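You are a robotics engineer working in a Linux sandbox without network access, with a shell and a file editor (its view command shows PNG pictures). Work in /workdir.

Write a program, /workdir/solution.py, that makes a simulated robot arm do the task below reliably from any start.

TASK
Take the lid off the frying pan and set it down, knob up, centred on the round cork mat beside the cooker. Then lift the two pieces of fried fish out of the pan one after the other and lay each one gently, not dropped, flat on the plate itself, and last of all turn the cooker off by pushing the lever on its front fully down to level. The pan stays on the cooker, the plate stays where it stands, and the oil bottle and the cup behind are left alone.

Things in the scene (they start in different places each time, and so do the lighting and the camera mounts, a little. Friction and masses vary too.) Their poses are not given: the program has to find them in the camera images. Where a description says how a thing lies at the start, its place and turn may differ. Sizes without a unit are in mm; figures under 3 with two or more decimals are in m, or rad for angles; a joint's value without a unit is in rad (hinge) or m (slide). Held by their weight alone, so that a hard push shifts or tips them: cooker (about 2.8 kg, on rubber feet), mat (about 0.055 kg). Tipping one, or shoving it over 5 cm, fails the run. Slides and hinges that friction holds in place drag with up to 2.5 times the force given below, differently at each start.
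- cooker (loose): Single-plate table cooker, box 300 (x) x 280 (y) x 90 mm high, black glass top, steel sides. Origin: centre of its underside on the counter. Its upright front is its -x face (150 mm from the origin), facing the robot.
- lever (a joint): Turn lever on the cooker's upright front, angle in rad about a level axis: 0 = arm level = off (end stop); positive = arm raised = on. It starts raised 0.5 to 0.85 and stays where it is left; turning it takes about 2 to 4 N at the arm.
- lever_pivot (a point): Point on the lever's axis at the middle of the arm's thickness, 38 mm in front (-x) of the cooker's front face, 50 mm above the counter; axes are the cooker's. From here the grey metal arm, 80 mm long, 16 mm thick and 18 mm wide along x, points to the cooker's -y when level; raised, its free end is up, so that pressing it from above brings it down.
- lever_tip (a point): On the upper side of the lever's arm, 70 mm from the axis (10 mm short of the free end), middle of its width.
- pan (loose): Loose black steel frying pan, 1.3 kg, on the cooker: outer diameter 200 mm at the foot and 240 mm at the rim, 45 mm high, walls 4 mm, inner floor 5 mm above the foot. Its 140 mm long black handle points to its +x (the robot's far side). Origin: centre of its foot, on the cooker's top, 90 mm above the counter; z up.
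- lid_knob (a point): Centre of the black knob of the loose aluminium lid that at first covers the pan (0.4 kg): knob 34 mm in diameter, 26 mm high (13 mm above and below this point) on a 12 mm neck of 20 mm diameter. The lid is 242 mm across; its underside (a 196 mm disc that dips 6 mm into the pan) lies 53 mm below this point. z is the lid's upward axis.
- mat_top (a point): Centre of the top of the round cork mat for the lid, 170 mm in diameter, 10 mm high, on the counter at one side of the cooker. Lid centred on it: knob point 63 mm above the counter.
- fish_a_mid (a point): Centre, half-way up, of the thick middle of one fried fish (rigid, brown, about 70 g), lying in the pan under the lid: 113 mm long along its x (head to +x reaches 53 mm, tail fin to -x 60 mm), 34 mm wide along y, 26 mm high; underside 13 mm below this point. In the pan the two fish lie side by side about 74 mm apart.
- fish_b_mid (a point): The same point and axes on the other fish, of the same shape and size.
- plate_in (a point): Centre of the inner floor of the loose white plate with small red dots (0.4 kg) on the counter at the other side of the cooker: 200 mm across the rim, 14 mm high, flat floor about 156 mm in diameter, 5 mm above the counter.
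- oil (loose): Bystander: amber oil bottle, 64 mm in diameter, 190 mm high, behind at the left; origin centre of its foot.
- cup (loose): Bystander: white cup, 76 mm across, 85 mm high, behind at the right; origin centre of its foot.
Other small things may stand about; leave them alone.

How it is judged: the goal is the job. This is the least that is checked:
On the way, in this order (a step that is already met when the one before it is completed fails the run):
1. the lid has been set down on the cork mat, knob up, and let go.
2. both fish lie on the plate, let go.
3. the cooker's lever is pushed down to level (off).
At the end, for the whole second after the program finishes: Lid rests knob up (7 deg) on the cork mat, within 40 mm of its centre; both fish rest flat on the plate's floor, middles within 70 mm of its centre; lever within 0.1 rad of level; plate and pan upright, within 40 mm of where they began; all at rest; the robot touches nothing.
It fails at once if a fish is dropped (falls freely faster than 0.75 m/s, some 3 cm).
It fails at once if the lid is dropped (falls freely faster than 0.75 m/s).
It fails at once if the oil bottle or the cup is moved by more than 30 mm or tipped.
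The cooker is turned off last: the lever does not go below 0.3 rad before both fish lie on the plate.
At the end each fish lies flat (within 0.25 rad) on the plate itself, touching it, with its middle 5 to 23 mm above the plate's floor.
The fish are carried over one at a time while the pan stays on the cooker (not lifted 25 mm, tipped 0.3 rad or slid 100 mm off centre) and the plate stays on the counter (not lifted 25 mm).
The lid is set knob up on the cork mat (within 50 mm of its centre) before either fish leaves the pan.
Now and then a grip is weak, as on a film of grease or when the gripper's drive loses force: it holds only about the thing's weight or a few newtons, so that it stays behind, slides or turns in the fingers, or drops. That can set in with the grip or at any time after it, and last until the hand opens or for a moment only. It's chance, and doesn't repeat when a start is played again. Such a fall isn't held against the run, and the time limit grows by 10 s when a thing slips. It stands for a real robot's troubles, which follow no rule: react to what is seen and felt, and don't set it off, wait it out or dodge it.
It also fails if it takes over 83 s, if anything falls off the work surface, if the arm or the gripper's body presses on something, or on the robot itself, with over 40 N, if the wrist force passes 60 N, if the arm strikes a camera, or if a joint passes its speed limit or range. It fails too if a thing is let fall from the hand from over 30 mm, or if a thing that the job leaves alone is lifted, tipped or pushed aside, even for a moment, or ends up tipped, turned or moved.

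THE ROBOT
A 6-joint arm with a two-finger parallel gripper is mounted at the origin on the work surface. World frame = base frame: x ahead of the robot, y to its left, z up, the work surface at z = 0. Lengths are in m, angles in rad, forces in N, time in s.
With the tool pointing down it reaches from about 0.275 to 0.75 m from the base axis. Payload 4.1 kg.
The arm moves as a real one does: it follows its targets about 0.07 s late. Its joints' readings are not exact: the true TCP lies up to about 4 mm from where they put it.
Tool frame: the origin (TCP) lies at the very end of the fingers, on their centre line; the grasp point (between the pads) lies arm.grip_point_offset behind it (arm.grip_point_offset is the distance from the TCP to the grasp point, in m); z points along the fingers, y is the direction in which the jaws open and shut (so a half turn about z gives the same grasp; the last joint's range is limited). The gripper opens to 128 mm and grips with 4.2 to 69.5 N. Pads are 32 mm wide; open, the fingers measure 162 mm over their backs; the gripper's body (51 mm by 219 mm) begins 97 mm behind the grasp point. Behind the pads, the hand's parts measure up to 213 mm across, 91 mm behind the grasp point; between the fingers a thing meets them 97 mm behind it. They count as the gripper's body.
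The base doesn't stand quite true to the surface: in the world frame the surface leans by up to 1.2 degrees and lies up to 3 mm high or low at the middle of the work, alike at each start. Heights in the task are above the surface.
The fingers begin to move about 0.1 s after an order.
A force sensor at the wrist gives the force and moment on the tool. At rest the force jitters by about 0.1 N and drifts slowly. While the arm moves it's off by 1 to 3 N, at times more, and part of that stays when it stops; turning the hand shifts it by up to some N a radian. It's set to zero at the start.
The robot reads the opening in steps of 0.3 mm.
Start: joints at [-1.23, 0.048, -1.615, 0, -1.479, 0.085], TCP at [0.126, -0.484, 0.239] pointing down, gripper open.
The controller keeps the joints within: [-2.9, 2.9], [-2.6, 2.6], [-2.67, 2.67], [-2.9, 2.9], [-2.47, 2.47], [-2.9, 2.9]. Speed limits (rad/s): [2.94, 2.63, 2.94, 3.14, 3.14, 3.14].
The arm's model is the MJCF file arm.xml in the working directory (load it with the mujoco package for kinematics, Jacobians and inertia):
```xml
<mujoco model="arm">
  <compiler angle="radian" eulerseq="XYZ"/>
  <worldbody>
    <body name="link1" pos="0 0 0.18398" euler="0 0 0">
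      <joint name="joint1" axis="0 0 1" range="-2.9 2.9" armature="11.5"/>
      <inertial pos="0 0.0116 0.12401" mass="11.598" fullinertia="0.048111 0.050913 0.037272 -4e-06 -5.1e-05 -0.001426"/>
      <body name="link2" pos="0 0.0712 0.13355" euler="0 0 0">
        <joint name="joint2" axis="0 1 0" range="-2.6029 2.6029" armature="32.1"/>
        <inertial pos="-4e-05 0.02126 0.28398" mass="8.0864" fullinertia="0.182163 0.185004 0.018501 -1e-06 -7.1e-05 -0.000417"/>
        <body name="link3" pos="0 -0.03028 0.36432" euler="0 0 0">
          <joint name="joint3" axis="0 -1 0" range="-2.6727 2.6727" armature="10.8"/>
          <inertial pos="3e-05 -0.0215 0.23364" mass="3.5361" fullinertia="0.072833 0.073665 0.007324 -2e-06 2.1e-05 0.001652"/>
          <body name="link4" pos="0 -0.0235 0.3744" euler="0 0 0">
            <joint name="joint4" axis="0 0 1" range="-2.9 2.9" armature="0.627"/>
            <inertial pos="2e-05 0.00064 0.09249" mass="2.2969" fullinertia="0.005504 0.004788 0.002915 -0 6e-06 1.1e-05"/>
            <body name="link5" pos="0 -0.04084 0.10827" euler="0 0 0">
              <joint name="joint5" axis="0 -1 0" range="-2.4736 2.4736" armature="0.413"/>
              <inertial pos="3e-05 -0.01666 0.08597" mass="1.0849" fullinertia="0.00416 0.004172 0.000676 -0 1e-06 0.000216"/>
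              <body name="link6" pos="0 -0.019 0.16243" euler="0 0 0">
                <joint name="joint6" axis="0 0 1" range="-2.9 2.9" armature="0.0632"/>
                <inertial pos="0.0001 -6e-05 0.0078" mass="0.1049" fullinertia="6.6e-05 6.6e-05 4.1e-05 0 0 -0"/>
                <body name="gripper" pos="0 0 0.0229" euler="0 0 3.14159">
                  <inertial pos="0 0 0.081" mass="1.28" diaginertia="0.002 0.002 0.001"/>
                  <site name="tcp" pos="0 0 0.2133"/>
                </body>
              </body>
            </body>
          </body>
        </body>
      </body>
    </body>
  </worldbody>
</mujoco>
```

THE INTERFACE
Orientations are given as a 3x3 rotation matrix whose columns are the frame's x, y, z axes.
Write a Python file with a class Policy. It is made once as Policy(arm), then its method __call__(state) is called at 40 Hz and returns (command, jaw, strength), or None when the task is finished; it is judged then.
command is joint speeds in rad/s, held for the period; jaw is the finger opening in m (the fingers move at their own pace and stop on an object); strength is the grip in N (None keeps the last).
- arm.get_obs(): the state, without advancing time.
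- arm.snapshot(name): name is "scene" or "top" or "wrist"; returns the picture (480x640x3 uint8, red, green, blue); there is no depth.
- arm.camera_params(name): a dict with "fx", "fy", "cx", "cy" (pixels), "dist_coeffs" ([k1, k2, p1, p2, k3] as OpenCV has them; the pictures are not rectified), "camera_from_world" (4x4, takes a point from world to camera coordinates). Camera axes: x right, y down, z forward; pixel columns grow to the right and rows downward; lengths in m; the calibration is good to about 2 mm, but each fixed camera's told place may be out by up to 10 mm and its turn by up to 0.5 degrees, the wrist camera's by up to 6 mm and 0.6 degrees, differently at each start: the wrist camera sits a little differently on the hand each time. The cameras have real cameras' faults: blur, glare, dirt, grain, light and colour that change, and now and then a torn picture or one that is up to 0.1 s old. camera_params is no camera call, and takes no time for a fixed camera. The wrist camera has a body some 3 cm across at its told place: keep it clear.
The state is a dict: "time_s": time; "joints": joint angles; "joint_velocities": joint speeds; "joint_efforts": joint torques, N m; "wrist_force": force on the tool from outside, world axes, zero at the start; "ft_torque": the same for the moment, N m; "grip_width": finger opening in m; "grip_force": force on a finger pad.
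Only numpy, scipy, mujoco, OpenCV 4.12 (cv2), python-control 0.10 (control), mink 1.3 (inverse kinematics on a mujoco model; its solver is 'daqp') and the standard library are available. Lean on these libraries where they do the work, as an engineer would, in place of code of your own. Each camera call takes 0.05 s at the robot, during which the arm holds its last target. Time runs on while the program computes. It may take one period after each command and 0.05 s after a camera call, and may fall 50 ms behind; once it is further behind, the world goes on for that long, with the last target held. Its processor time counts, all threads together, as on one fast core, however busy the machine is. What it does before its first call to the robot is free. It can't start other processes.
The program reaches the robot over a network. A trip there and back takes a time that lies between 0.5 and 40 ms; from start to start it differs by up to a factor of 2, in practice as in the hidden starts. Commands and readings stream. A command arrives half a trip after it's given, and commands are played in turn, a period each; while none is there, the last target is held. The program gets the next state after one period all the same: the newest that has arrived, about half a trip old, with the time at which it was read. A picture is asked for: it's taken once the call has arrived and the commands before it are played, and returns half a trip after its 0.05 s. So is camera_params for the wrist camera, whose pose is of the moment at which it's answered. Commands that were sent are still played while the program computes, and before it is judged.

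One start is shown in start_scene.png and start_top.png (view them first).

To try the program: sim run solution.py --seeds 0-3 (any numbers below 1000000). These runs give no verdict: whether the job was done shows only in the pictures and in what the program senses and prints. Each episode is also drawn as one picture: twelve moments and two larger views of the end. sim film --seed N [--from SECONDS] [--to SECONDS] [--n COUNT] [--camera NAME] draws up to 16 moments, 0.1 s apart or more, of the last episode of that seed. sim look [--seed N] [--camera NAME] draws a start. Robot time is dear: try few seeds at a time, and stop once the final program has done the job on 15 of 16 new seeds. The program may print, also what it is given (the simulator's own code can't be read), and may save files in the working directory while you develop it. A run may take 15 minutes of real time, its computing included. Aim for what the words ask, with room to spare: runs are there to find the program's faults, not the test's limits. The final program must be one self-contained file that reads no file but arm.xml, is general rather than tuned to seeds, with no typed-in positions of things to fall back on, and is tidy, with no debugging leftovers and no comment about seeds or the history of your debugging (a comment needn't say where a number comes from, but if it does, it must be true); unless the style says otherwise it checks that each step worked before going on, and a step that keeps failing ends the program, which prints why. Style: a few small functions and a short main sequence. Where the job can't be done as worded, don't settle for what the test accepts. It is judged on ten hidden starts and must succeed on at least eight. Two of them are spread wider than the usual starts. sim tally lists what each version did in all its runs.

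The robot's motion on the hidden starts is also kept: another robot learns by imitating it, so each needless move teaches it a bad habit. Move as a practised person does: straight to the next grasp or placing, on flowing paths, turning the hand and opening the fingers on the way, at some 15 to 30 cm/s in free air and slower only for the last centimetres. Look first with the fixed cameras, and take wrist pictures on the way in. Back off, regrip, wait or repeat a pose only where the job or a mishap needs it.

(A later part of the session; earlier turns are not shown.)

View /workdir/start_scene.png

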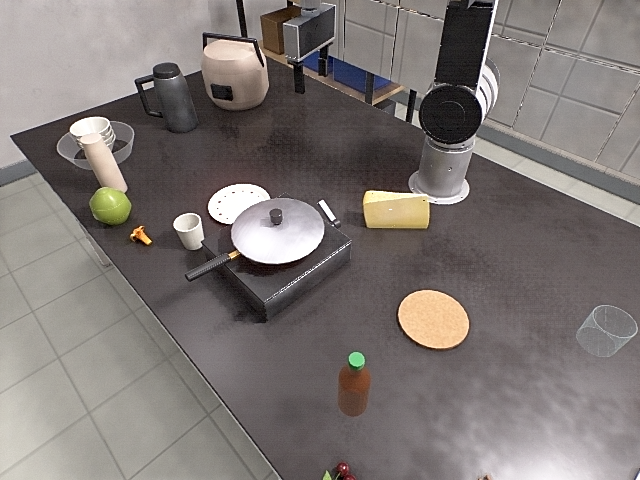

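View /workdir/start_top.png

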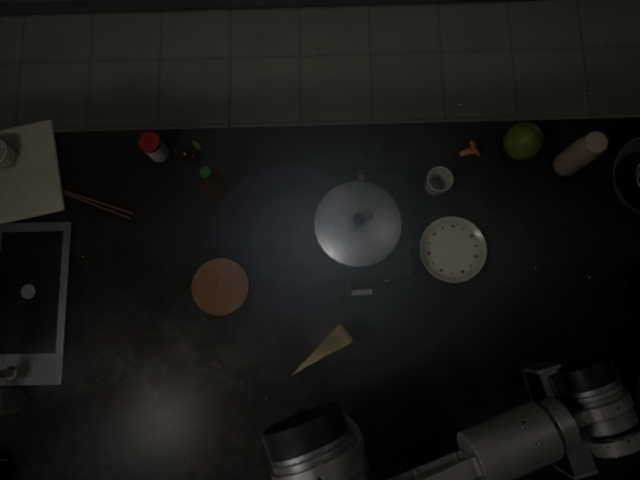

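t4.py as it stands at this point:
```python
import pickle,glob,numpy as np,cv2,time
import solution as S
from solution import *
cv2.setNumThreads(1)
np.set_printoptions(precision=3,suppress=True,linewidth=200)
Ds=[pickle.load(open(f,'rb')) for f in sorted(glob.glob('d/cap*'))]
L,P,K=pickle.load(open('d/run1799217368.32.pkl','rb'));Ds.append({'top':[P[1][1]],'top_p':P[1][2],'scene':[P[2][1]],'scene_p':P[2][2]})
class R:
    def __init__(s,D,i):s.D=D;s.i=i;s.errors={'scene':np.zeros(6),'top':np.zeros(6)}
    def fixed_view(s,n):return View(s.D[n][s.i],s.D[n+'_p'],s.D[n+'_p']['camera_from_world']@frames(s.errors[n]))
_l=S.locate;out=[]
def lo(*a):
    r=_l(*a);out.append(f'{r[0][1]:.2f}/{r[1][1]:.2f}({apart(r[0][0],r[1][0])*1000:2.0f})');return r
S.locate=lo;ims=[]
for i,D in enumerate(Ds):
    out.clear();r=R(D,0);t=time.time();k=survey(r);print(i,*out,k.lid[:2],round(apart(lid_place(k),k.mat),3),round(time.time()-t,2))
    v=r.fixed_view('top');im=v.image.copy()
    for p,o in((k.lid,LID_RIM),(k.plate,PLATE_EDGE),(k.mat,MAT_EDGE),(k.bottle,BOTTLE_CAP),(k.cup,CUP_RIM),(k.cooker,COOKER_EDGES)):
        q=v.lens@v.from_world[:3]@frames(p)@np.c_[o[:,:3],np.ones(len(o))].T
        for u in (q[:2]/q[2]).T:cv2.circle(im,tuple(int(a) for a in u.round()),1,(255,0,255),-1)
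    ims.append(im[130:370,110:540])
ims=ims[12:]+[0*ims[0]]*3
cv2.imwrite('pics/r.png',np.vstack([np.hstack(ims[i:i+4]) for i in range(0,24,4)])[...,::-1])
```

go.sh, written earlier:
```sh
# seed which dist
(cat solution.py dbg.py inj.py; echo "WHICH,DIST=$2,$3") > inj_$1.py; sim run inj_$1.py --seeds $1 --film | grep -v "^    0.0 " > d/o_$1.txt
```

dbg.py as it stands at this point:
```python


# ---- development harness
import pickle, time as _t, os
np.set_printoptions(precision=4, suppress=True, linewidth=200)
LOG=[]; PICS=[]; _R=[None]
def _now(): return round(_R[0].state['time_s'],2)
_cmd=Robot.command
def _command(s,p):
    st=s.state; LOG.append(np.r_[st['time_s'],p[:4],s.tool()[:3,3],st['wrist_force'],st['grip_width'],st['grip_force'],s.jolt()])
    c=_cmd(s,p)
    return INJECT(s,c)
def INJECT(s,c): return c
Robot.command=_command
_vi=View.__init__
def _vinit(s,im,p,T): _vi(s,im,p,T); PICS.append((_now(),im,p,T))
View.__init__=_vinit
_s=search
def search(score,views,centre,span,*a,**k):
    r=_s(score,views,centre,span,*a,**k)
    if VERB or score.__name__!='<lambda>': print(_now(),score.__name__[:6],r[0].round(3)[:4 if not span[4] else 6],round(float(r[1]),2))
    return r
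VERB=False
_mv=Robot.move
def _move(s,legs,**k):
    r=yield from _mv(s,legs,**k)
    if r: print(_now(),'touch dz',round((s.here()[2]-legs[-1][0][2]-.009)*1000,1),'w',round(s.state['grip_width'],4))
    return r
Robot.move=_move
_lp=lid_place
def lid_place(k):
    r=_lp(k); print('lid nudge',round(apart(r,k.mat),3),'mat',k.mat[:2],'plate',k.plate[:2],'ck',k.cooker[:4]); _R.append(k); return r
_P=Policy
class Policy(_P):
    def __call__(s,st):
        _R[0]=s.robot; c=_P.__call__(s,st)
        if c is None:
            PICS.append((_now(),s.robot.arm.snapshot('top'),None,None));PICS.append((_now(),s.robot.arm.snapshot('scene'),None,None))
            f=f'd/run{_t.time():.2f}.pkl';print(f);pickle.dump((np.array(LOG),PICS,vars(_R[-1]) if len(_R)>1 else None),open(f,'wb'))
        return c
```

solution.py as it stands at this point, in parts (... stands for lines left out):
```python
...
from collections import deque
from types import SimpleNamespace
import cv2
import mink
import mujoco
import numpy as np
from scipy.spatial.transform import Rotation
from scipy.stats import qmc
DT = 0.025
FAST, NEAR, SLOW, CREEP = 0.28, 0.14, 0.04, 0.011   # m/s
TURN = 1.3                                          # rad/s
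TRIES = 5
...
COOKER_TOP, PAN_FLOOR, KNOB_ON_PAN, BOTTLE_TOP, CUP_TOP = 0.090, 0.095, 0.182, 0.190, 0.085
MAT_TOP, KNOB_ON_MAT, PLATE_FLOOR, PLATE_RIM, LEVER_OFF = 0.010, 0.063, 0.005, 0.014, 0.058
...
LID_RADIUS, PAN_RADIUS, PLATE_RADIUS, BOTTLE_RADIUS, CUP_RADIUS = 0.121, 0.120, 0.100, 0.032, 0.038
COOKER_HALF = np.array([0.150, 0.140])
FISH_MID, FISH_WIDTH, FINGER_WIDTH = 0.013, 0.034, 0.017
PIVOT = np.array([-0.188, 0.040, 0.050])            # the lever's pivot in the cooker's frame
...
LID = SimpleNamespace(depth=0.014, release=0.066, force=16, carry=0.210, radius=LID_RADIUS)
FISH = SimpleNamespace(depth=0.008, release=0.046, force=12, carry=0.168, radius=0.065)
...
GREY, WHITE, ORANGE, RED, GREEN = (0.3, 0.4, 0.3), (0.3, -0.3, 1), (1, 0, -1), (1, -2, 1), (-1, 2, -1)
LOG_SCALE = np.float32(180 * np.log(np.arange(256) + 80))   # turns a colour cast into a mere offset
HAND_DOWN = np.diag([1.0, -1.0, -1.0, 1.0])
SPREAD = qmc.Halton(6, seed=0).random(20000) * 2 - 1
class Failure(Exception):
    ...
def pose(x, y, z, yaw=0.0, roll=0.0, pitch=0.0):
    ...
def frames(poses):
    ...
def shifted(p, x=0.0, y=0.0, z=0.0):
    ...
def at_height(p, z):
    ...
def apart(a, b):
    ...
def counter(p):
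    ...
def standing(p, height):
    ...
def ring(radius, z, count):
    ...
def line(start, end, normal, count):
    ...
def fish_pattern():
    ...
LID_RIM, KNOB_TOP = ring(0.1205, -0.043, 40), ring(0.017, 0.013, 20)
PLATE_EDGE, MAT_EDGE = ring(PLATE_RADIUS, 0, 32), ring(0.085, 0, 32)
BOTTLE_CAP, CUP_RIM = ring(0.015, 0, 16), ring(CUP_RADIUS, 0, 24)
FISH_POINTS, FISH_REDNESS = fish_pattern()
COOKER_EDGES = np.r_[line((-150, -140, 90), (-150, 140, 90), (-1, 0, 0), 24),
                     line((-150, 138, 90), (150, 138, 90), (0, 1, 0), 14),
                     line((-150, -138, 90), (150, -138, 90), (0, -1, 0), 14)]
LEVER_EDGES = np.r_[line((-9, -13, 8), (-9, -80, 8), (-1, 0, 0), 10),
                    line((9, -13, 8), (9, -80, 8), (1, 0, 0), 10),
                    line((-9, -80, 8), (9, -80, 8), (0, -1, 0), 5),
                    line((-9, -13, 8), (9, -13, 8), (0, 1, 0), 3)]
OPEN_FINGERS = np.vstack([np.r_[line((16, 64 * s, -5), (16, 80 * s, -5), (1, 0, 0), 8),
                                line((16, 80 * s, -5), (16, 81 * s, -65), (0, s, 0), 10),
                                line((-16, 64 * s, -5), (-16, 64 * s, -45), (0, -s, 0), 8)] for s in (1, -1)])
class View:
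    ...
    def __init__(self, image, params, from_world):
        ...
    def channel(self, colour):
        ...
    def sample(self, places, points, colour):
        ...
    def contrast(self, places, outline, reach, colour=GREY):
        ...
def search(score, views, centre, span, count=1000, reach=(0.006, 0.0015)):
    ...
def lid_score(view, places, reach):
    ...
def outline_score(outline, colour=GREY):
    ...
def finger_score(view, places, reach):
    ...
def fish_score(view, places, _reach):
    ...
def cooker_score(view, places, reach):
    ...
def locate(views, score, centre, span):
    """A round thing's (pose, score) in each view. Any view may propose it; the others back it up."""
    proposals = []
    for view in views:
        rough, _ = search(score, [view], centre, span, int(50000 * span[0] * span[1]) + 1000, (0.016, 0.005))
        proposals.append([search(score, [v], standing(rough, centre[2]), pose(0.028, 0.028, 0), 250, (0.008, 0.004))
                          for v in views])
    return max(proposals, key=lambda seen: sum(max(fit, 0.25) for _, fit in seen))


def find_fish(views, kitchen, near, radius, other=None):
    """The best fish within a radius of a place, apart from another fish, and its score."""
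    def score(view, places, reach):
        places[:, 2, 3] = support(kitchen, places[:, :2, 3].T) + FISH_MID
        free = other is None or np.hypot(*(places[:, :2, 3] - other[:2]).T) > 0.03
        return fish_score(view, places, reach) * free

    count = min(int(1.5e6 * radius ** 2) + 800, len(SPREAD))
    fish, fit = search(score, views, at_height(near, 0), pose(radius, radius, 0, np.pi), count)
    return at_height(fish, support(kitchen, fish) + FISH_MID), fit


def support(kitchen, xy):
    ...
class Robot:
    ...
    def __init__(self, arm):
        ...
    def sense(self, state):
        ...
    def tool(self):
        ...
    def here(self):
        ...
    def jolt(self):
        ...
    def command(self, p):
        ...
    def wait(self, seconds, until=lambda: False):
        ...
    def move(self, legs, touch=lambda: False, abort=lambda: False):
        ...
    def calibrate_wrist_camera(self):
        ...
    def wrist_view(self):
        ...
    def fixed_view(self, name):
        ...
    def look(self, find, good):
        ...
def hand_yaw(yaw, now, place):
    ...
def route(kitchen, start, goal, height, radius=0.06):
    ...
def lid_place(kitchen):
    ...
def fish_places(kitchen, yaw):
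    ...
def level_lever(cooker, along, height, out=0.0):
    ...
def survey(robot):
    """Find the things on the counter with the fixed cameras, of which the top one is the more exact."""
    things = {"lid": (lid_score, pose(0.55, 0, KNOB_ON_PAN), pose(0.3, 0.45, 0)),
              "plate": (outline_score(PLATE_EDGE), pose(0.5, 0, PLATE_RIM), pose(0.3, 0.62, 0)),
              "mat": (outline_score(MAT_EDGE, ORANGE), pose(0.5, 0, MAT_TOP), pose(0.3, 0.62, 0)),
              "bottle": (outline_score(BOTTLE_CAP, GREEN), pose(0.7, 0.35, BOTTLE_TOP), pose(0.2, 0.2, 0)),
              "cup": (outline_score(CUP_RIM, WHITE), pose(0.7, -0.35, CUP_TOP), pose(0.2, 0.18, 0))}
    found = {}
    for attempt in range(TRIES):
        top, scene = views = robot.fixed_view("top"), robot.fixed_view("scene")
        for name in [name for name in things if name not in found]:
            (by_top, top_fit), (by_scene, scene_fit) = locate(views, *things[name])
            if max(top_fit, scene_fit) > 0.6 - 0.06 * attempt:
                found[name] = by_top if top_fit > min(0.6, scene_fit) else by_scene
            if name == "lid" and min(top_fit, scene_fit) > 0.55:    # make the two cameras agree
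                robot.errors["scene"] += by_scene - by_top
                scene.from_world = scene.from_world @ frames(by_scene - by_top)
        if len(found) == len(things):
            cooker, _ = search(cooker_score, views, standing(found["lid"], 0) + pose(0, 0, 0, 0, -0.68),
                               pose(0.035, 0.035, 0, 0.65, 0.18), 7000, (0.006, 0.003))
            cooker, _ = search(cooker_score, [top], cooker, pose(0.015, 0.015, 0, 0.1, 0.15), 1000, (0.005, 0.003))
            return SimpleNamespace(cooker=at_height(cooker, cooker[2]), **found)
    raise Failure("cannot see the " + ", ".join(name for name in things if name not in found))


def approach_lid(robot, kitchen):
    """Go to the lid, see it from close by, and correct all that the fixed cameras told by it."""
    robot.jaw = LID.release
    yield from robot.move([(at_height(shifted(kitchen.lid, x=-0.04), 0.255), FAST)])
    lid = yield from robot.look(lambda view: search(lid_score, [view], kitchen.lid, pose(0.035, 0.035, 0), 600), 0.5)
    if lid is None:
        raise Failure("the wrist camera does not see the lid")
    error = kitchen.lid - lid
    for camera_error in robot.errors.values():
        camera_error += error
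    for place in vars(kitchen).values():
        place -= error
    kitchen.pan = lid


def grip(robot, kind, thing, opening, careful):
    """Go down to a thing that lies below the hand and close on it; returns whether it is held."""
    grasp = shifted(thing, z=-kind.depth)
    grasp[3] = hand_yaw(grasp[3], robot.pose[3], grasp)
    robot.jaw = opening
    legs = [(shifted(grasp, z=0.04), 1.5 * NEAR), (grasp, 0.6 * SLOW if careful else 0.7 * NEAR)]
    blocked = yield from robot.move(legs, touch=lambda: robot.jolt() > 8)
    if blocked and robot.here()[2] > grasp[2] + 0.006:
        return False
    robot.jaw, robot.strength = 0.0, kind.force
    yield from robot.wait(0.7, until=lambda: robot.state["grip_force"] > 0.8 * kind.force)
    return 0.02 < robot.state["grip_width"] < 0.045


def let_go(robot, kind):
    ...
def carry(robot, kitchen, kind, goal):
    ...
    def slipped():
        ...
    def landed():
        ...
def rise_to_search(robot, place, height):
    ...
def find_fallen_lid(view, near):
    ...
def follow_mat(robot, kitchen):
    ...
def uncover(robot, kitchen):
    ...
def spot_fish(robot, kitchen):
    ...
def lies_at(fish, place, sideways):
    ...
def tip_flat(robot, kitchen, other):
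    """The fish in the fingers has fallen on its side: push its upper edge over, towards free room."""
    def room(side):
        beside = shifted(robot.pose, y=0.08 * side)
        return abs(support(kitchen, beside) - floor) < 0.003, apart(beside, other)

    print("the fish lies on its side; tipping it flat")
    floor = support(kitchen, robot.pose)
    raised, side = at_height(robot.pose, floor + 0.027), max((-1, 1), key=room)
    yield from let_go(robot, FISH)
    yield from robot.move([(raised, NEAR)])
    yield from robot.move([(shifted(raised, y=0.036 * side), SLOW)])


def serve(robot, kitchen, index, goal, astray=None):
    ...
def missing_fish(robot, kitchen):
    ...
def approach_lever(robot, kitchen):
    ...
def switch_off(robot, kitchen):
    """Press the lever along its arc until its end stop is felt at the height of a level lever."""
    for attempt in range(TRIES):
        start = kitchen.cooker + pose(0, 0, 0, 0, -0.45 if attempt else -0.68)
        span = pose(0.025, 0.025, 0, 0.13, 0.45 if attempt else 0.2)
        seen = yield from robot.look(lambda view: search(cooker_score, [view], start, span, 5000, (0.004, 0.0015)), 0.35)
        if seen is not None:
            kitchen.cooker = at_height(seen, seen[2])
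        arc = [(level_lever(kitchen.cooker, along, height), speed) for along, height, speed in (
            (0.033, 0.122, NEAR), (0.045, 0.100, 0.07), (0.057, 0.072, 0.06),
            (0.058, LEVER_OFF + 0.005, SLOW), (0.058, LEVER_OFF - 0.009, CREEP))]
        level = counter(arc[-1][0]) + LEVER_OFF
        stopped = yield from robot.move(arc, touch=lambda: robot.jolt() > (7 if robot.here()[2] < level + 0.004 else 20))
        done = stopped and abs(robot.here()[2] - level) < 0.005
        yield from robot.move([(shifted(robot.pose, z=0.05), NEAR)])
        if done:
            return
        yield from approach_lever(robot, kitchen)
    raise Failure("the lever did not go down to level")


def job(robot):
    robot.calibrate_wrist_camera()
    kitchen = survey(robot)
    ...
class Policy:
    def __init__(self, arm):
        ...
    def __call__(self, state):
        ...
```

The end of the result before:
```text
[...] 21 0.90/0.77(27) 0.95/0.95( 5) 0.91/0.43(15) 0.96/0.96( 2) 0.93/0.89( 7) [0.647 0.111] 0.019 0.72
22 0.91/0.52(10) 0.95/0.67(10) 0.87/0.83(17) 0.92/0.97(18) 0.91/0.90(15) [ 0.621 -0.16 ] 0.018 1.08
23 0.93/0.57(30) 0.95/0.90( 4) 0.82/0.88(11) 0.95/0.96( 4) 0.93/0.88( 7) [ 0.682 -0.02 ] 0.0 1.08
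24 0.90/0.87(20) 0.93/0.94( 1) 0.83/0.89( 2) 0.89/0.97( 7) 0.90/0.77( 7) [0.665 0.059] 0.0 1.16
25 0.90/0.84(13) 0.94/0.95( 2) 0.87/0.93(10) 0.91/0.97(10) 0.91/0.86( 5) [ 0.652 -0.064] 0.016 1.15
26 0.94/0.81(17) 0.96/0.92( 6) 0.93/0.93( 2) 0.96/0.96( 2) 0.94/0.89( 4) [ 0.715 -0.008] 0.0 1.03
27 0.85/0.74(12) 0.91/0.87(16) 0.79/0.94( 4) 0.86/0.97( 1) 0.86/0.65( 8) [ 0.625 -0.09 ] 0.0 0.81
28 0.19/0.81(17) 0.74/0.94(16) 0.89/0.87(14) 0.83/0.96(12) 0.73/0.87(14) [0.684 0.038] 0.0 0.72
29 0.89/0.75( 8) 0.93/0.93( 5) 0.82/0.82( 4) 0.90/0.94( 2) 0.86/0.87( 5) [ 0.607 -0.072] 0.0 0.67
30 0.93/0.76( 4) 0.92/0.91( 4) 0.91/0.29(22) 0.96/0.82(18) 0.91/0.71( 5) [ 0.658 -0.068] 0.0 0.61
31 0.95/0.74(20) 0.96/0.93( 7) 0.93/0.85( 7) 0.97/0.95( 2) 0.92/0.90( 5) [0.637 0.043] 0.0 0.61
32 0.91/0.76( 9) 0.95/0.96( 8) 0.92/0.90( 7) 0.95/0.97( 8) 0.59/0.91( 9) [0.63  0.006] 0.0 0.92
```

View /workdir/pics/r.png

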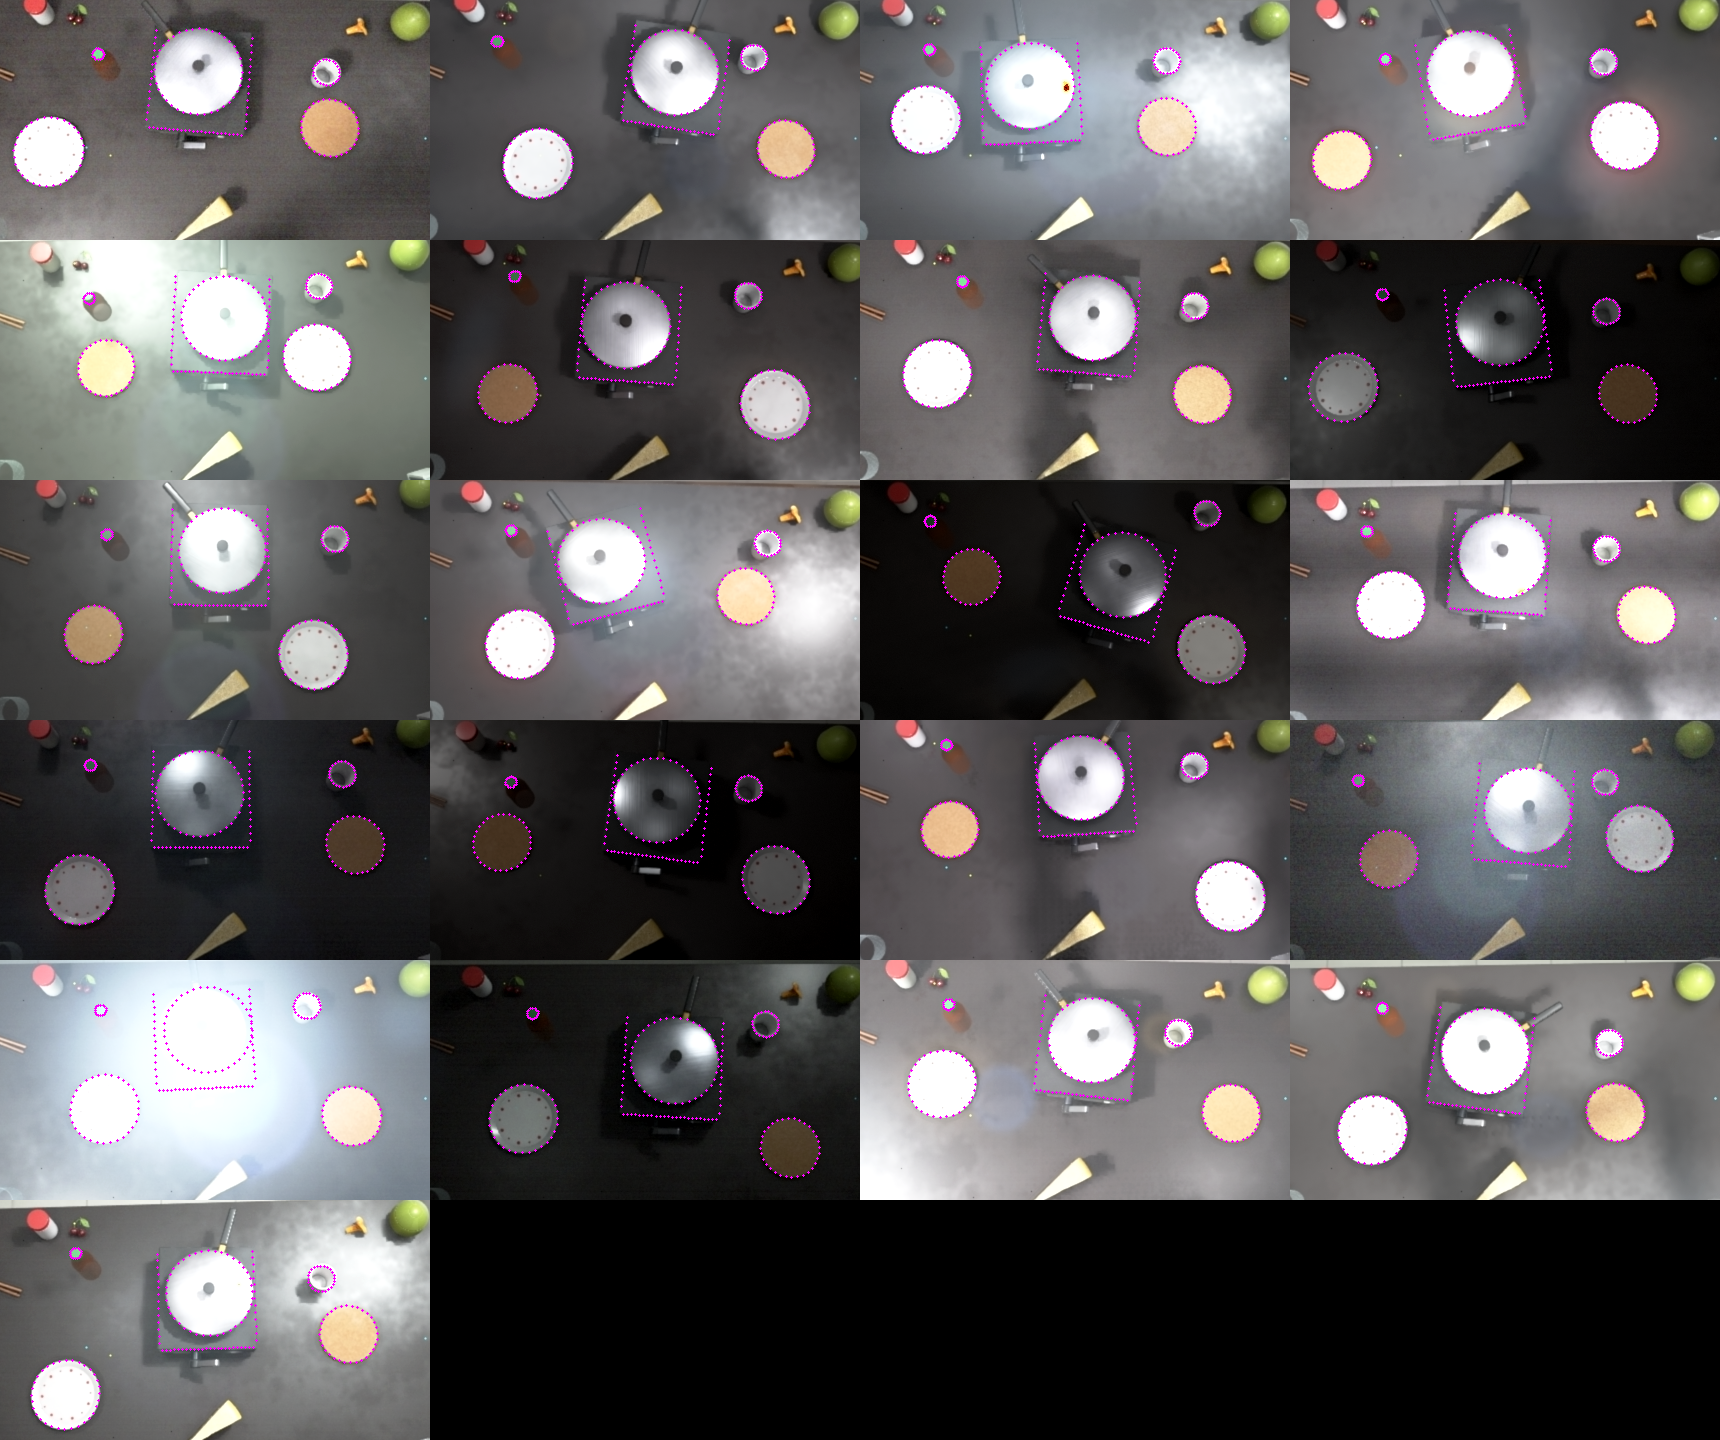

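```bash
cd /workdir; python - <<'E'
s=open('solution.py').read()
def rep(a,b):
    global s
    assert s.count(a)==1,a
    s=s.replace(a,b)
def between(a,b,new):
    global s
    i=s.index(a);j=s.index(b,i);s=s[:i]+new+s[j:]
rep("pose(0.028, 0.028, 0), 250,","pose(0.035, 0.035, 0), 400,")
between("    found = {}\n","def approach_lid",'''    seen = {}
    for attempt in range(TRIES):
        views = robot.fixed_view("top"), robot.fixed_view("scene")
        for name in [name for name in things if name not in seen]:
            places, fits = zip(*locate(views, *things[name]))
            if max(fits) > 0.6 - 0.06 * attempt:
                seen[name] = places, fits
        if len(seen) == len(things):
            break
    else:
        raise Failure("cannot see the " + ", ".join(name for name in things if name not in seen))

    # The first thing that both cameras see brings the scene camera into line with the top one.
    offset = next((places[1] - places[0] for places, fits in seen.values() if min(fits) > 0.55), np.zeros(6))
    robot.errors["scene"] += offset
    views[1].from_world = views[1].from_world @ frames(offset)
    kitchen = SimpleNamespace(**{name: places[0] if fits[0] > min(0.6, fits[1]) else places[1] - offset
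                                 for name, (places, fits) in seen.items()})
    kitchen.cooker = find_cooker(views, kitchen.lid)
    return kitchen


''')
rep('''def find_fish(''','''def find_cooker(views, pan):
    """The cooker's pose under the pan; the first view, if it shows the cooker well, has the last word."""
    rough, _ = search(cooker_score, views, standing(pan, 0) + pose(0, 0, 0, 0, -0.68),
                      pose(0.035, 0.035, 0, 0.65, 0.18), 7000, (0.006, 0.003))
    exact, fit = search(cooker_score, views[:1], rough, pose(0.015, 0.015, 0, 0.1, 0.15), 1000, (0.005, 0.003))
    return standing(exact if fit > 0.5 else rough, 0)


def find_fish(''')
rep('''    fish, fit = search(score, views, at_height(near, 0), pose(radius, radius, 0, np.pi), count)
''','''    rough, _ = search(score, views, at_height(near, 0), pose(radius, radius, 0, np.pi), count)
    either_way = (search(score, views, rough + pose(0, 0, 0, turn), pose(0.015, 0.015, 0, 0.15), 150) for turn in (0, np.pi))
    fish, fit = max(either_way, key=lambda result: result[1])
''')
rep("kitchen.cooker = at_height(seen, seen[2])","kitchen.cooker = standing(seen, 0)")
open('solution.py','w').write(s)
E
python t4.py | awk '{print}' | sed -n '22,33p'; bash go.sh 15 2 0.08 & bash go.sh 16 3 0.16 & bash go.sh 19 2 0.22 & bash go.sh 20 3 0.04 & wait; cat d/o_1[569].txt d/o_20.txt
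```

```text
21 0.90/0.77(27) 0.95/0.95(25) 0.91/0.43(38) 0.96/0.96(26) 0.93/0.89(23) [0.648 0.111] 0.019 1.11
22 0.91/0.52(10) 0.95/0.67(10) 0.87/0.83(16) 0.92/0.97(18) 0.91/0.90(15) [ 0.621 -0.16 ] 0.018 1.15
23 0.93/0.57(30) 0.95/0.90(32) 0.82/0.88(40) 0.95/0.96(32) 0.93/0.88(35) [ 0.682 -0.02 ] 0.0 0.95
24 0.90/0.87(21) 0.93/0.94(20) 0.83/0.89(18) 0.89/0.97(19) 0.90/0.77(16) [0.665 0.059] 0.0 0.83
25 0.90/0.84(13) 0.94/0.95(15) 0.87/0.93(23) 0.91/0.97(23) 0.91/0.86(18) [ 0.652 -0.064] 0.016 0.83
26 0.94/0.81(17) 0.96/0.92(17) 0.93/0.93(18) 0.96/0.96(16) 0.94/0.89(14) [ 0.715 -0.008] 0.0 0.88
27 0.85/0.74(12) 0.91/0.87(21) 0.79/0.94(10) 0.86/0.97(13) 0.86/0.65(19) [ 0.625 -0.09 ] 0.0 1.16
28 0.19/0.81(17) 0.74/0.94(16) 0.89/0.87(14) 0.83/0.96(12) 0.73/0.87(14) [0.682 0.054] 0.0 1.16
29 0.89/0.75( 8) 0.93/0.93(13) 0.82/0.82( 9) 0.90/0.94( 6) 0.86/0.87( 4) [ 0.607 -0.072] 0.0 0.96
30 0.93/0.76( 4) 0.92/0.91( 8) 0.91/0.29(18) 0.96/0.82(14) 0.91/0.71( 1) [ 0.658 -0.068] 0.0 1.13
31 0.95/0.74(19) 0.96/0.93(23) 0.93/0.85(27) 0.97/0.95(17) 0.92/0.90(25) [0.637 0.043] 0.0 1.18
32 0.91/0.76( 9) 0.95/0.96( 2) 0.92/0.90(14) 0.95/0.97( 1) 0.57/0.90(49) [0.63  0.007] 0.0 1.15
seed 15: ran (40.51 s, 1.04 s of it while the program computed)
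  peaks (forces smoothed over 0.04 s; joint_speed as a share of its limit): {'wrist_N': 18.74, 'joint_speed': 0.25}
  printed:
    4.03 lid_sc [0.628 0.004 0.183 0.   ] 0.72
    lid nudge 0.0 mat [ 0.5182 -0.4046] plate [0.3608 0.434 ] ck [ 0.6278  0.0091  0.0011 -0.0174]
    9.21 touch dz -0.5 w 0.0336
    9.41 score [ 0.618 -0.031  0.     3.013] 0.9
    9.41 score [ 0.618 -0.031  0.     3.017] 0.9
    9.41 score [ 0.617 -0.031  0.     6.151] 0.89
    9.41 score [ 0.641  0.043  0.    -0.137] 0.9
    9.41 score [ 0.641  0.043  0.    -0.136] 0.9
    9.41 score [0.642 0.043 0.    3.003] 0.89
    12.18 score [ 0.643  0.041  0.    -0.143] 0.92
    12.18 score [ 0.643  0.041  0.    -0.143] 0.92
    12.18 score [0.644 0.041 0.    2.999] 0.88
    14.56 INJECT [ 0.5958  0.1108  0.1713 -0.1417  0.      0.    ]
    a fish is not where it should be; looking for it
    16.63 score [ 0.545  0.249  0.    -0.343] 0.92
    16.63 score [ 0.545  0.249  0.    -0.343] 0.92
    16.63 score [0.548 0.248 0.    2.797] 0.86
    18.17 score [ 0.547  0.25   0.    -0.35 ] 0.94
    18.17 score [ 0.547  0.25   0.    -0.348] 0.94
    18.17 score [0.55  0.248 0.    2.796] 0.88
    24.57 touch dz -0.9 w 0.0343
    27.93 score [ 0.618 -0.032  0.     3.02 ] 0.93
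    27.93 score [ 0.618 -0.032  0.     3.024] 0.93
    27.93 score [ 0.62  -0.032  0.     6.167] 0.9
    33.25 touch dz -0.3 w 0.0339
    35.73 score [ 0.366  0.472  0.    -0.16 ] 0.86
    35.73 score [ 0.366  0.472  0.    -0.161] 0.86
    35.73 score [0.371 0.472 0.    2.98 ] 0.83
    35.73 score [ 0.346  0.409  0.    -3.269] 0.86
    35.73 score [ 0.346  0.409  0.    -3.265] 0.86
    35.73 score [ 0.347  0.409  0.    -0.133] 0.86
    36.02 cooker [ 0.625  0.012  0.001 -0.011 -0.621  0.   ] 0.66
    38.24 touch dz -0.4 w 0.0003
    d/run1799217851.85.pkl
seed 15 drawn, picture: /workdir/pics/film_58_15.png
1 run
seed 16: ran (39.15 s, 0.97 s of it while the program computed)
  peaks (forces smoothed over 0.04 s; joint_speed as a share of its limit): {'wrist_N': 20.39, 'joint_speed': 0.34}
  printed:
    3.68 lid_sc [ 0.616 -0.119  0.183  0.   ] 0.8
    lid nudge 0.0 mat [0.4941 0.2728] plate [ 0.3664 -0.4644] ck [ 0.6135 -0.1083  0.0017 -0.0523]
    8.86 touch dz -0.5 w 0.0336
    9.06 score [ 0.589 -0.094  0.     0.797] 0.88
    9.06 score [ 0.589 -0.094  0.     0.8  ] 0.88
    9.06 score [ 0.589 -0.094  0.     3.943] 0.86
    9.06 score [ 0.642 -0.149  0.     0.493] 0.87
    9.06 score [ 0.642 -0.149  0.     0.497] 0.87
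    9.06 score [ 0.643 -0.148  0.     3.638] 0.87
    11.83 score [ 0.641 -0.151  0.    -2.626] 0.92
    11.83 score [ 0.64  -0.151  0.    -2.625] 0.92
    11.83 score [ 0.639 -0.151  0.     0.508] 0.86
    16.96 touch dz -0.8 w 0.0339
    19.91 score [ 0.59  -0.095  0.     0.797] 0.89
    19.91 score [ 0.59  -0.095  0.     0.799] 0.89
    19.91 score [ 0.593 -0.092  0.     3.926] 0.87
    22.56 INJECT [ 0.496  -0.2291  0.1706  0.6578  0.      0.    ]
    a fish is not where it should be; looking for it
    24.61 score [ 0.481 -0.353  0.     0.207] 0.88
    24.61 score [ 0.481 -0.353  0.     0.208] 0.88
    24.61 score [ 0.487 -0.352  0.     3.357] 0.82
    26.12 score [ 0.48  -0.352  0.     0.196] 0.9
    26.12 score [ 0.479 -0.352  0.     0.199] 0.9
    26.12 score [ 0.483 -0.352  0.     3.349] 0.85
    32.02 touch dz -1.0 w 0.0339
    34.38 score [ 0.379 -0.495  0.     3.614] 0.67
    34.38 score [ 0.379 -0.495  0.     3.619] 0.67
    34.38 score [ 0.376 -0.497  0.     6.741] 0.66
    34.38 score [ 0.352 -0.438  0.     0.504] 0.69
    34.38 score [ 0.352 -0.438  0.     0.503] 0.69
    34.38 score [ 0.358 -0.435  0.     3.628] 0.66
    34.67 cooker [ 0.61  -0.111  0.002 -0.055 -0.478  0.   ] 0.67
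    36.89 touch dz -0.5 w 0.0003
    d/run1799217851.36.pkl
seed 16 drawn, picture: /workdir/pics/film_56_16.png
1 run
seed 19: ran (40.05 s, 0.84 s of it while the program computed)
  peaks (forces smoothed over 0.04 s; joint_speed as a share of its limit): {'wrist_N': 19.56, 'joint_speed': 0.44}
  printed:
    4.16 lid_sc [0.675 0.05  0.182 0.   ] 0.81
    lid nudge 0.0 mat [ 0.4908 -0.3598] plate [0.4361 0.2678] ck [ 0.6762  0.0414  0.0005 -0.2388]
    9.43 touch dz -0.6 w 0.0336
    9.63 score [0.671 0.012 0.    3.138] 0.89
    9.63 score [0.671 0.012 0.    3.142] 0.89
    9.63 score [0.67  0.012 0.    6.276] 0.89
    9.63 score [ 0.68   0.086  0.    -0.116] 0.89
    9.63 score [ 0.68   0.086  0.    -0.116] 0.89
    9.63 score [0.682 0.085 0.    3.023] 0.88
    12.47 score [ 0.679  0.087  0.    -0.138] 0.93
    12.47 score [ 0.679  0.087  0.    -0.138] 0.93
    12.47 score [0.678 0.087 0.    3.01 ] 0.91
    15.34 INJECT [ 0.5087  0.2383  0.171  -0.1204  0.      0.    ]
    a fish is not where it should be; looking for it
    17.75 score [ 0.438  0.346  0.    -1.19 ] 0.87
    17.75 score [ 0.438  0.346  0.    -1.189] 0.87
    17.75 score [0.438 0.346 0.    1.947] 0.84
    19.81 score [ 0.437  0.349  0.    -1.169] 0.87
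    19.81 score [ 0.437  0.349  0.    -1.169] 0.87
    19.81 score [0.437 0.35  0.    1.968] 0.85
    22.18 touch dz -6.1 w 0.0561
    26.26 touch dz -5.9 w 0.0339
    28.93 score [0.671 0.014 0.    3.143] 0.93
    28.93 score [0.671 0.014 0.    3.141] 0.93
    28.93 score [0.673 0.014 0.    6.285] 0.88
    33.63 touch dz -0.4 w 0.0339
    35.21 score [0.42  0.286 0.    2.51 ] 0.44
    35.21 score [0.417 0.288 0.    2.513] 0.45
    35.21 score [0.415 0.288 0.    5.644] 0.42
    35.21 score [0.413 0.25  0.    0.143] 0.18
    35.21 score [0.413 0.25  0.    0.148] 0.18
    35.21 score [0.428 0.252 0.    3.29 ] 0.17
    35.21 score [ 0.437  0.299  0.    -3.31 ] 0.83
    35.21 score [ 0.437  0.299  0.    -3.308] 0.83
    35.21 score [ 0.441  0.299  0.    -0.121] 0.82
    35.21 score [0.422 0.236 0.    3.009] 0.84
    35.21 score [0.422 0.236 0.    3.007] 0.84
    35.21 score [0.422 0.237 0.    6.175] 0.79
    35.57 cooker [ 0.675  0.044  0.    -0.238 -0.653  0.   ] 0.64
    37.79 touch dz -0.4 w 0.0003
    d/run1799217858.59.pkl
seed 19 drawn, picture: /workdir/pics/film_59_19.png
1 run
seed 20: ran (38.96 s, 0.62 s of it while the program computed)
  peaks (forces smoothed over 0.04 s; joint_speed as a share of its limit): {'wrist_N': 23.04, 'joint_speed': 0.44}
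  printed:
    3.46 lid_sc [ 0.64  -0.078  0.183  0.   ] 0.86
    lid nudge 0.0 mat [0.4835 0.325 ] plate [ 0.403  -0.4007] ck [ 0.6387 -0.0695  0.0013 -0.0026]
    8.68 touch dz -0.2 w 0.0336
    8.88 score [ 0.611 -0.06   0.     0.981] 0.91
    8.88 score [ 0.611 -0.06   0.     0.979] 0.91
    8.88 score [ 0.611 -0.06   0.     4.118] 0.9
    8.88 score [ 0.676 -0.098  0.    -2.439] 0.9
    8.88 score [ 0.676 -0.099  0.    -2.441] 0.9
    8.88 score [ 0.675 -0.099  0.     0.7  ] 0.87
    11.52 score [ 0.611 -0.06   0.     0.986] 0.92
    11.52 score [ 0.611 -0.06   0.     0.986] 0.93
    11.52 score [ 0.613 -0.057  0.     4.135] 0.9
    16.54 touch dz -0.7 w 0.0339
    19.35 score [ 0.673 -0.101  0.    -2.437] 0.92
    19.35 score [ 0.673 -0.101  0.    -2.437] 0.92
    19.35 score [ 0.676 -0.099  0.     0.709] 0.89
    21.62 INJECT [ 0.6512 -0.1344  0.171   0.7588  0.      0.    ]
    a fish is not where it should be; looking for it
    23.71 score [ 0.626 -0.109  0.    -1.652] 0.91
    23.71 score [ 0.626 -0.109  0.    -1.655] 0.91
    23.71 score [ 0.625 -0.111  0.     1.487] 0.89
    25.57 score [ 0.628 -0.113  0.    -1.665] 0.93
    25.57 score [ 0.628 -0.113  0.    -1.664] 0.93
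    25.57 score [ 0.628 -0.109  0.     1.486] 0.88
    31.8 touch dz -1.1 w 0.0339
    34.15 score [ 0.378 -0.384  0.     0.968] 0.89
    34.15 score [ 0.378 -0.385  0.     0.968] 0.89
    34.15 score [ 0.378 -0.385  0.     4.116] 0.88
    34.15 score [ 0.43  -0.422  0.    -2.168] 0.87
    34.15 score [ 0.43  -0.422  0.    -2.171] 0.87
    34.15 score [ 0.43  -0.423  0.     0.957] 0.84
    34.45 cooker [ 0.638 -0.068  0.001  0.002 -0.695  0.   ] 0.61
    36.67 touch dz -0.4 w 0.0003
    d/run1799217857.83.pkl
seed 20 drawn, picture: /workdir/pics/film_57_20.png
1 run
```

```bash
cd /workdir; sed -i "s/if VERB or score.__name__!='<lambda>':/if VERB or score.__name__ not in('<lambda>','score') and _now()>0:/" dbg.py
cat >> dbg.py <<'E'
_ff=find_fish
def find_fish(*a,**k):
    r=_ff(*a,**k); print(_now(),'fish',r[0][:4].round(3),round(float(r[1]),2)); return r
E
cat > side.py <<'E'
_c=carry;_n=[0]
def carry(robot,k,kind,goal):
    _n[0]+=1
    if _n[0]!=2: return (yield from _c(robot,k,kind,goal))
    s=np.sign(k.plate[1]); p=pose(k.plate[0]+DX,k.plate[1]+s*DY,.17,0)
    p[3]=hand_yaw(0,robot.pose[3],p); q=p.copy(); q[4]=s*1.0*np.cos(p[3]); r=q.copy(); r[2]=.055
    yield from robot.move([(at_height(robot.pose,.17),.15),(p,.25),(q,.2)]);yield from robot.move([(r,.1)]);yield from robot.wait(.3)
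    robot.jaw=.1; yield from robot.wait(.8)
    yield from robot.move([(q,.15),(p,.2)]);robot.jaw=.046
    return p
E
g(){ (cat solution.py dbg.py side.py; echo "DX,DY=$2,$3") > inj_$1.py; sim run inj_$1.py --seeds $1 --film > d/o_$1.txt; }; g 0 0 -0.02 & g 10 -0.02 0.16 & wait; cat d/o_0.txt d/o_10.txt
```

```text
seed 0: ran (44.81 s, 0.38 s of it while the program computed)
  peaks (forces smoothed over 0.04 s; joint_speed as a share of its limit): {'wrist_N': 31.49, 'joint_speed': 0.6}
  printed:
    3.47 lid_sc [ 0.675 -0.057  0.183  0.   ] 0.87
    lid nudge 0.0 mat [ 0.4967 -0.4264] plate [0.3929 0.3479] ck [ 0.6662 -0.0661  0.0011 -0.1505]
    8.59 touch dz -0.4 w 0.0336
    8.79 fish [ 0.671 -0.023  0.109  0.122] 0.91
    8.79 fish [ 0.693 -0.09   0.109 -2.922] 0.9
    11.44 fish [ 0.674 -0.025  0.109  0.127] 0.86
    a fish is not where it should be; looking for it
    21.97 fish [0.393 0.326 0.019 0.156] 0.82
    23.26 fish [0.394 0.327 0.019 0.162] 0.83
    28.93 touch dz -1.3 w 0.0339
    32.31 fish [ 0.694 -0.091  0.109 -2.866] 0.82
    37.69 touch dz -0.4 w 0.0346
    40.02 fish [0.393 0.386 0.019 0.126] 0.86
    40.02 fish [ 0.395  0.323  0.019 -3.066] 0.79
    40.3 cooker [ 0.665 -0.064  0.001 -0.132 -0.581  0.   ] 0.7
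    42.55 touch dz -0.5 w 0.0003
    d/run1799217980.01.pkl
seed 0 drawn, picture: /workdir/pics/film_61_0.png
1 run
seed 10: ran (46.93 s, 0.64 s of it while the program computed)
  peaks (forces smoothed over 0.04 s; joint_speed as a share of its limit): {'wrist_N': 21.34, 'joint_speed': 0.73}
  printed:
    3.52 lid_sc [ 0.674 -0.066  0.183  0.   ] 0.83
    lid nudge 0.0 mat [0.4708 0.3726] plate [ 0.3855 -0.4524] ck [ 0.6729 -0.0597  0.001  -0.0908]
    8.97 touch dz -0.1 w 0.0336
    9.17 fish [ 0.655 -0.033  0.109  0.684] 0.9
    9.17 fish [ 0.688 -0.099  0.109 -2.462] 0.9
    12.17 fish [ 0.689 -0.097  0.109 -2.462] 0.94
    a fish is not where it should be; looking for it
    23.43 fish [ 0.358 -0.618  0.018  2.963] 0.89
    25.03 fish [ 0.357 -0.62   0.018  2.954] 0.89
    31.03 touch dz -1.2 w 0.0339
    34.22 fish [ 0.656 -0.033  0.109  0.694] 0.93
    39.57 touch dz -0.7 w 0.0339
    42.12 fish [ 0.4   -0.479  0.023 -5.628] 0.83
    42.12 fish [ 0.366 -0.426  0.023 -5.598] 0.83
    42.42 cooker [ 0.671 -0.058  0.001 -0.094 -0.476  0.   ] 0.68
    44.64 touch dz -0.4 w 0.0003
    d/run1799217979.05.pkl
seed 10 drawn, picture: /workdir/pics/film_60_10.png
1 run
```

```bash
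cd /workdir; sed -i 's/s\*1.0\*/s*1.3*/; s/r\[2\]=.055/r[2]=.095/; s/robot.jaw=.1;/robot.jaw=.128;/' side.py
g(){ (cat solution.py dbg.py side.py; echo "DX,DY=$2,$3") > inj_$1.py; sim run inj_$1.py --seeds $1 --film > d/o_$1.txt; }; g 0 0 -0.03 & g 10 -0.02 0.16 & wait; cat d/o_0.txt d/o_10.txt
```

```text
seed 0: ran (45.41 s, 0.7 s of it while the program computed)
  peaks (forces smoothed over 0.04 s; joint_speed as a share of its limit): {'wrist_N': 21.47, 'joint_speed': 0.6}
  printed:
    3.5 lid_sc [ 0.675 -0.057  0.183  0.   ] 0.86
    lid nudge 0.0 mat [ 0.4966 -0.4264] plate [0.3928 0.3478] ck [ 0.6662 -0.0662  0.0011 -0.1505]
    8.62 touch dz -0.4 w 0.0336
    8.82 fish [ 0.671 -0.023  0.109  0.126] 0.91
    8.82 fish [ 0.693 -0.091  0.109 -2.92 ] 0.9
    11.57 fish [ 0.674 -0.024  0.109  0.126] 0.86
    a fish is not where it should be; looking for it
    21.85 fish [ 0.406  0.329  0.019 -0.607] 0.85
    23.67 fish [ 0.409  0.328  0.019 -0.596] 0.77
    29.59 touch dz -1.3 w 0.0339
    32.97 fish [ 0.695 -0.091  0.109 -2.864] 0.82
    38.29 touch dz -0.3 w 0.0346
    40.62 fish [0.393 0.386 0.019 0.134] 0.86
    40.62 fish [0.394 0.323 0.019 3.209] 0.8
    40.9 cooker [ 0.665 -0.064  0.001 -0.131 -0.584  0.   ] 0.7
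    43.15 touch dz -0.5 w 0.0003
    d/run1799218092.64.pkl
seed 0 drawn, picture: /workdir/pics/film_63_0.png
1 run
seed 10: ran (53.38 s, 0.72 s of it while the program computed)
  peaks (forces smoothed over 0.04 s; joint_speed as a share of its limit): {'wrist_N': 19.58, 'joint_speed': 0.73}
  printed:
    3.49 lid_sc [ 0.674 -0.066  0.183  0.   ] 0.83
    lid nudge 0.0 mat [0.4708 0.3726] plate [ 0.3854 -0.4523] ck [ 0.6728 -0.0597  0.001  -0.0908]
    8.94 touch dz -0.1 w 0.0336
    9.14 fish [ 0.656 -0.032  0.109  0.691] 0.9
    9.14 fish [ 0.688 -0.098  0.109 -2.461] 0.9
    12.12 fish [ 0.689 -0.097  0.109 -2.461] 0.94
    a fish is not where it should be; looking for it
    23.15 fish [ 0.347 -0.628  0.019  2.806] 0.89
    24.6 fish [ 0.347 -0.629  0.019  2.8  ] 0.89
    a fish is not where it should be; looking for it
    29.88 fish [ 0.348 -0.627  0.019  2.803] 0.9
    31.4 fish [ 0.346 -0.628  0.019  2.798] 0.89
    37.48 touch dz -1.2 w 0.0339
    40.67 fish [ 0.656 -0.033  0.109  0.691] 0.93
    45.99 touch dz -0.6 w 0.0339
    48.54 fish [ 0.401 -0.479  0.023  0.652] 0.82
    48.54 fish [ 0.365 -0.426  0.023 -5.612] 0.84
    48.83 cooker [ 0.671 -0.061  0.001 -0.093 -0.498  0.   ] 0.67
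    51.08 touch dz -0.6 w 0.0003
    d/run1799218118.09.pkl
seed 10 drawn, picture: /workdir/pics/film_62_10.png
1 run
```

```bash
cd /workdir; cat > side.py <<'E'
_c=carry;_n=[0]
def carry(robot,k,kind,goal):
    _n[0]+=1
    if _n[0]!=2: return (yield from _c(robot,k,kind,goal))
    p=standing(pose(k.plate[0]+DX,k.plate[1]+DY,0,np.pi/2),FISH_MID)
    yield from _c(robot,k,kind,p)
    def h(z,pitch): q=standing(p,z);q[3]=0;q[5]=pitch;return q
    yield from robot.move([(at_height(robot.pose,.08),.2),(h(.08,.65),.2)]);robot.jaw=.128
    yield from robot.wait(.5);yield from robot.move([(h(.013,.65),.1)]);yield from robot.wait(.2)
    robot.jaw=0;robot.strength=20;yield from robot.wait(.6);print('w',robot.state['grip_width'])
    yield from robot.move([(h(.04,.65),.1),(h(.04,-.65),.1),(h(.021,-.65),.04)]);yield from robot.wait(.2)
    robot.jaw=.128;yield from robot.wait(.5)
    yield from robot.move([(h(.09,-.65),.2),(h(.12,0),.2)]);robot.jaw=.046;yield from robot.wait(.5)
    return p
E
g(){ (cat solution.py dbg.py side.py; echo "DX,DY=$2,$3") > inj_$1.py; sim run inj_$1.py --seeds $1 --film > d/o_$1.txt; }; g 0 0.16 -0.09;  cat d/o_0.txt
```

```text
seed 0: ran (57.86 s, 2.12 s of it while the program computed)
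  peaks (forces smoothed over 0.04 s; joint_speed as a share of its limit): {'wrist_N': 16.23, 'joint_speed': 0.77}
  printed:
    3.48 lid_sc [ 0.675 -0.057  0.183  0.   ] 0.86
    lid nudge 0.0 mat [ 0.4966 -0.4264] plate [0.3928 0.3478] ck [ 0.6662 -0.0662  0.0011 -0.1505]
    8.6 touch dz -0.4 w 0.0336
    8.8 fish [ 0.67  -0.024  0.109  0.122] 0.91
    8.8 fish [ 0.693 -0.09   0.109 -2.924] 0.9
    11.53 fish [ 0.674 -0.026  0.109  0.12 ] 0.87
    16.18 touch dz -0.7 w 0.0339
    w 0.11279600000000001
    a fish is not where it should be; looking for it
    26.77 fish [0.546 0.265 0.014 1.611] 0.87
    29.55 fish [0.549 0.267 0.014 1.623] 0.82
    the fish lies on its side; tipping it flat
    a fish is not where it should be; looking for it
    36.6 fish [0.524 0.265 0.014 1.652] 0.85
    39.0 fish [0.526 0.267 0.014 1.665] 0.81
    the fish lies on its side; tipping it flat
    a fish is not where it should be; looking for it
    46.1 fish [0.5   0.263 0.014 1.694] 0.82
    48.15 fish [0.504 0.266 0.014 1.702] 0.79
    50.3 touch dz -0.6 w 0.0561
    a fish is not where it should be; looking for it
    52.2 fish [0.503 0.264 0.014 1.687] 0.83
    54.23 fish [0.504 0.267 0.014 1.695] 0.79
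    56.4 touch dz -1.0 w 0.0561
    giving up: could not bring a fish to the plate
    d/run1799218278.83.pkl
seed 0 drawn, picture: /workdir/pics/film_64_0.png
1 run
```

```bash
cd /workdir; python - <<'E'
s=open('solution.py').read()
def rep(a,b):
    global s
    assert s.count(a)==1,a
    s=s.replace(a,b)
rep('''    raised, side = at_height(robot.pose, floor + 0.027), max((-1, 1), key=room)
    yield from let_go(robot, FISH)
    yield from robot.move([(raised, NEAR)])
    yield from robot.move([(shifted(raised, y=0.036 * side), SLOW)])
''','''    foot, side = at_height(robot.pose, floor), max((-1, 1), key=room)
    yield from let_go(robot, FISH)
    arc = (0.006, 0.015), (0.010, 0.021), (0.016, 0.030), (0.026, 0.037), (0.044, 0.040)
    yield from robot.move([(shifted(foot, y=across * side, z=up), SLOW) for across, up in arc])
''')
rep("push its upper edge over, towards free room.","brush it up and over, towards free room.")
rep("grasp[2] + 0.006:","grasp[2] + 0.013:")
open('solution.py','w').write(s)
E
g(){ (cat solution.py dbg.py side.py; echo "DX,DY=$2,$3") > inj_$1.py; sim run inj_$1.py --seeds $1 --film > d/o_$1.txt; }; g 0 0.17 -0.11 & g 7 0 0 & wait;  cat d/o_0.txt d/o_7.txt
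```

```text
seed 0: ran (63.11 s, 1.59 s of it while the program computed)
  peaks (forces smoothed over 0.04 s; joint_speed as a share of its limit): {'wrist_N': 16.3, 'joint_speed': 0.78}
  printed:
    3.47 lid_sc [ 0.675 -0.057  0.183  0.   ] 0.87
    lid nudge 0.0 mat [ 0.4967 -0.4264] plate [0.3929 0.3479] ck [ 0.6662 -0.0661  0.0011 -0.1505]
    8.59 touch dz -0.4 w 0.0336
    8.79 fish [ 0.671 -0.023  0.109  0.122] 0.91
    8.79 fish [ 0.693 -0.09   0.109 -2.922] 0.9
    11.5 fish [ 0.674 -0.025  0.109  0.126] 0.86
    16.15 touch dz -0.7 w 0.0339
    w 0.11279600000000001
    a fish is not where it should be; looking for it
    26.75 fish [0.556 0.244 0.014 1.622] 0.86
    29.31 fish [0.559 0.246 0.014 1.629] 0.81
    the fish lies on its side; tipping it flat
    a fish is not where it should be; looking for it
    36.36 fish [0.553 0.244 0.014 1.642] 0.83
    38.47 fish [0.554 0.246 0.014 1.664] 0.81
    the fish lies on its side; tipping it flat
    a fish is not where it should be; looking for it
    45.5 fish [0.547 0.245 0.014 1.694] 0.85
    47.5 fish [0.548 0.246 0.014 1.705] 0.78
    the fish lies on its side; tipping it flat
    a fish is not where it should be; looking for it
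    54.5 fish [0.542 0.244 0.014 1.739] 0.85
    56.55 fish [0.547 0.241 0.014 4.848] 0.66
    the fish lies on its side; tipping it flat
    giving up: could not bring a fish to the plate
    d/run1799218459.86.pkl
seed 0 drawn, picture: /workdir/pics/film_66_0.png
1 run
seed 7: stopped at 12.87 s: the force at the wrist passed 60 N (12.87 s, 0.27 s of it while the program computed)
  peaks (forces smoothed over 0.04 s; joint_speed as a share of its limit): {'wrist_N': 60.06, 'joint_speed': 0.53}
  printed:
    3.48 lid_sc [ 0.652 -0.02   0.183  0.   ] 0.81
    lid nudge 0.0 mat [ 0.386  -0.4212] plate [0.4887 0.323 ] ck [ 0.653  -0.0291  0.001  -0.169 ]
    the lid did not arrive as expected; looking for it
    7.11 lid_sc [ 0.653 -0.017  0.182  0.    -0.008 -0.011] 0.92
    7.11 lid_sc [ 0.654 -0.017  0.179  0.    -0.009  0.021] 0.9
    7.11 lid_sc [ 0.653 -0.019  0.18   0.    -0.009  0.017] 0.87
    7.11 lid_sc [ 0.653 -0.019  0.18   0.    -0.01   0.024] 0.86
    lid nudge 0.0 mat [ 0.386  -0.4212] plate [0.4887 0.323 ] ck [ 0.653  -0.0291  0.001  -0.169 ]
seed 7 drawn, picture: /workdir/pics/film_65_7.png
1 run
```

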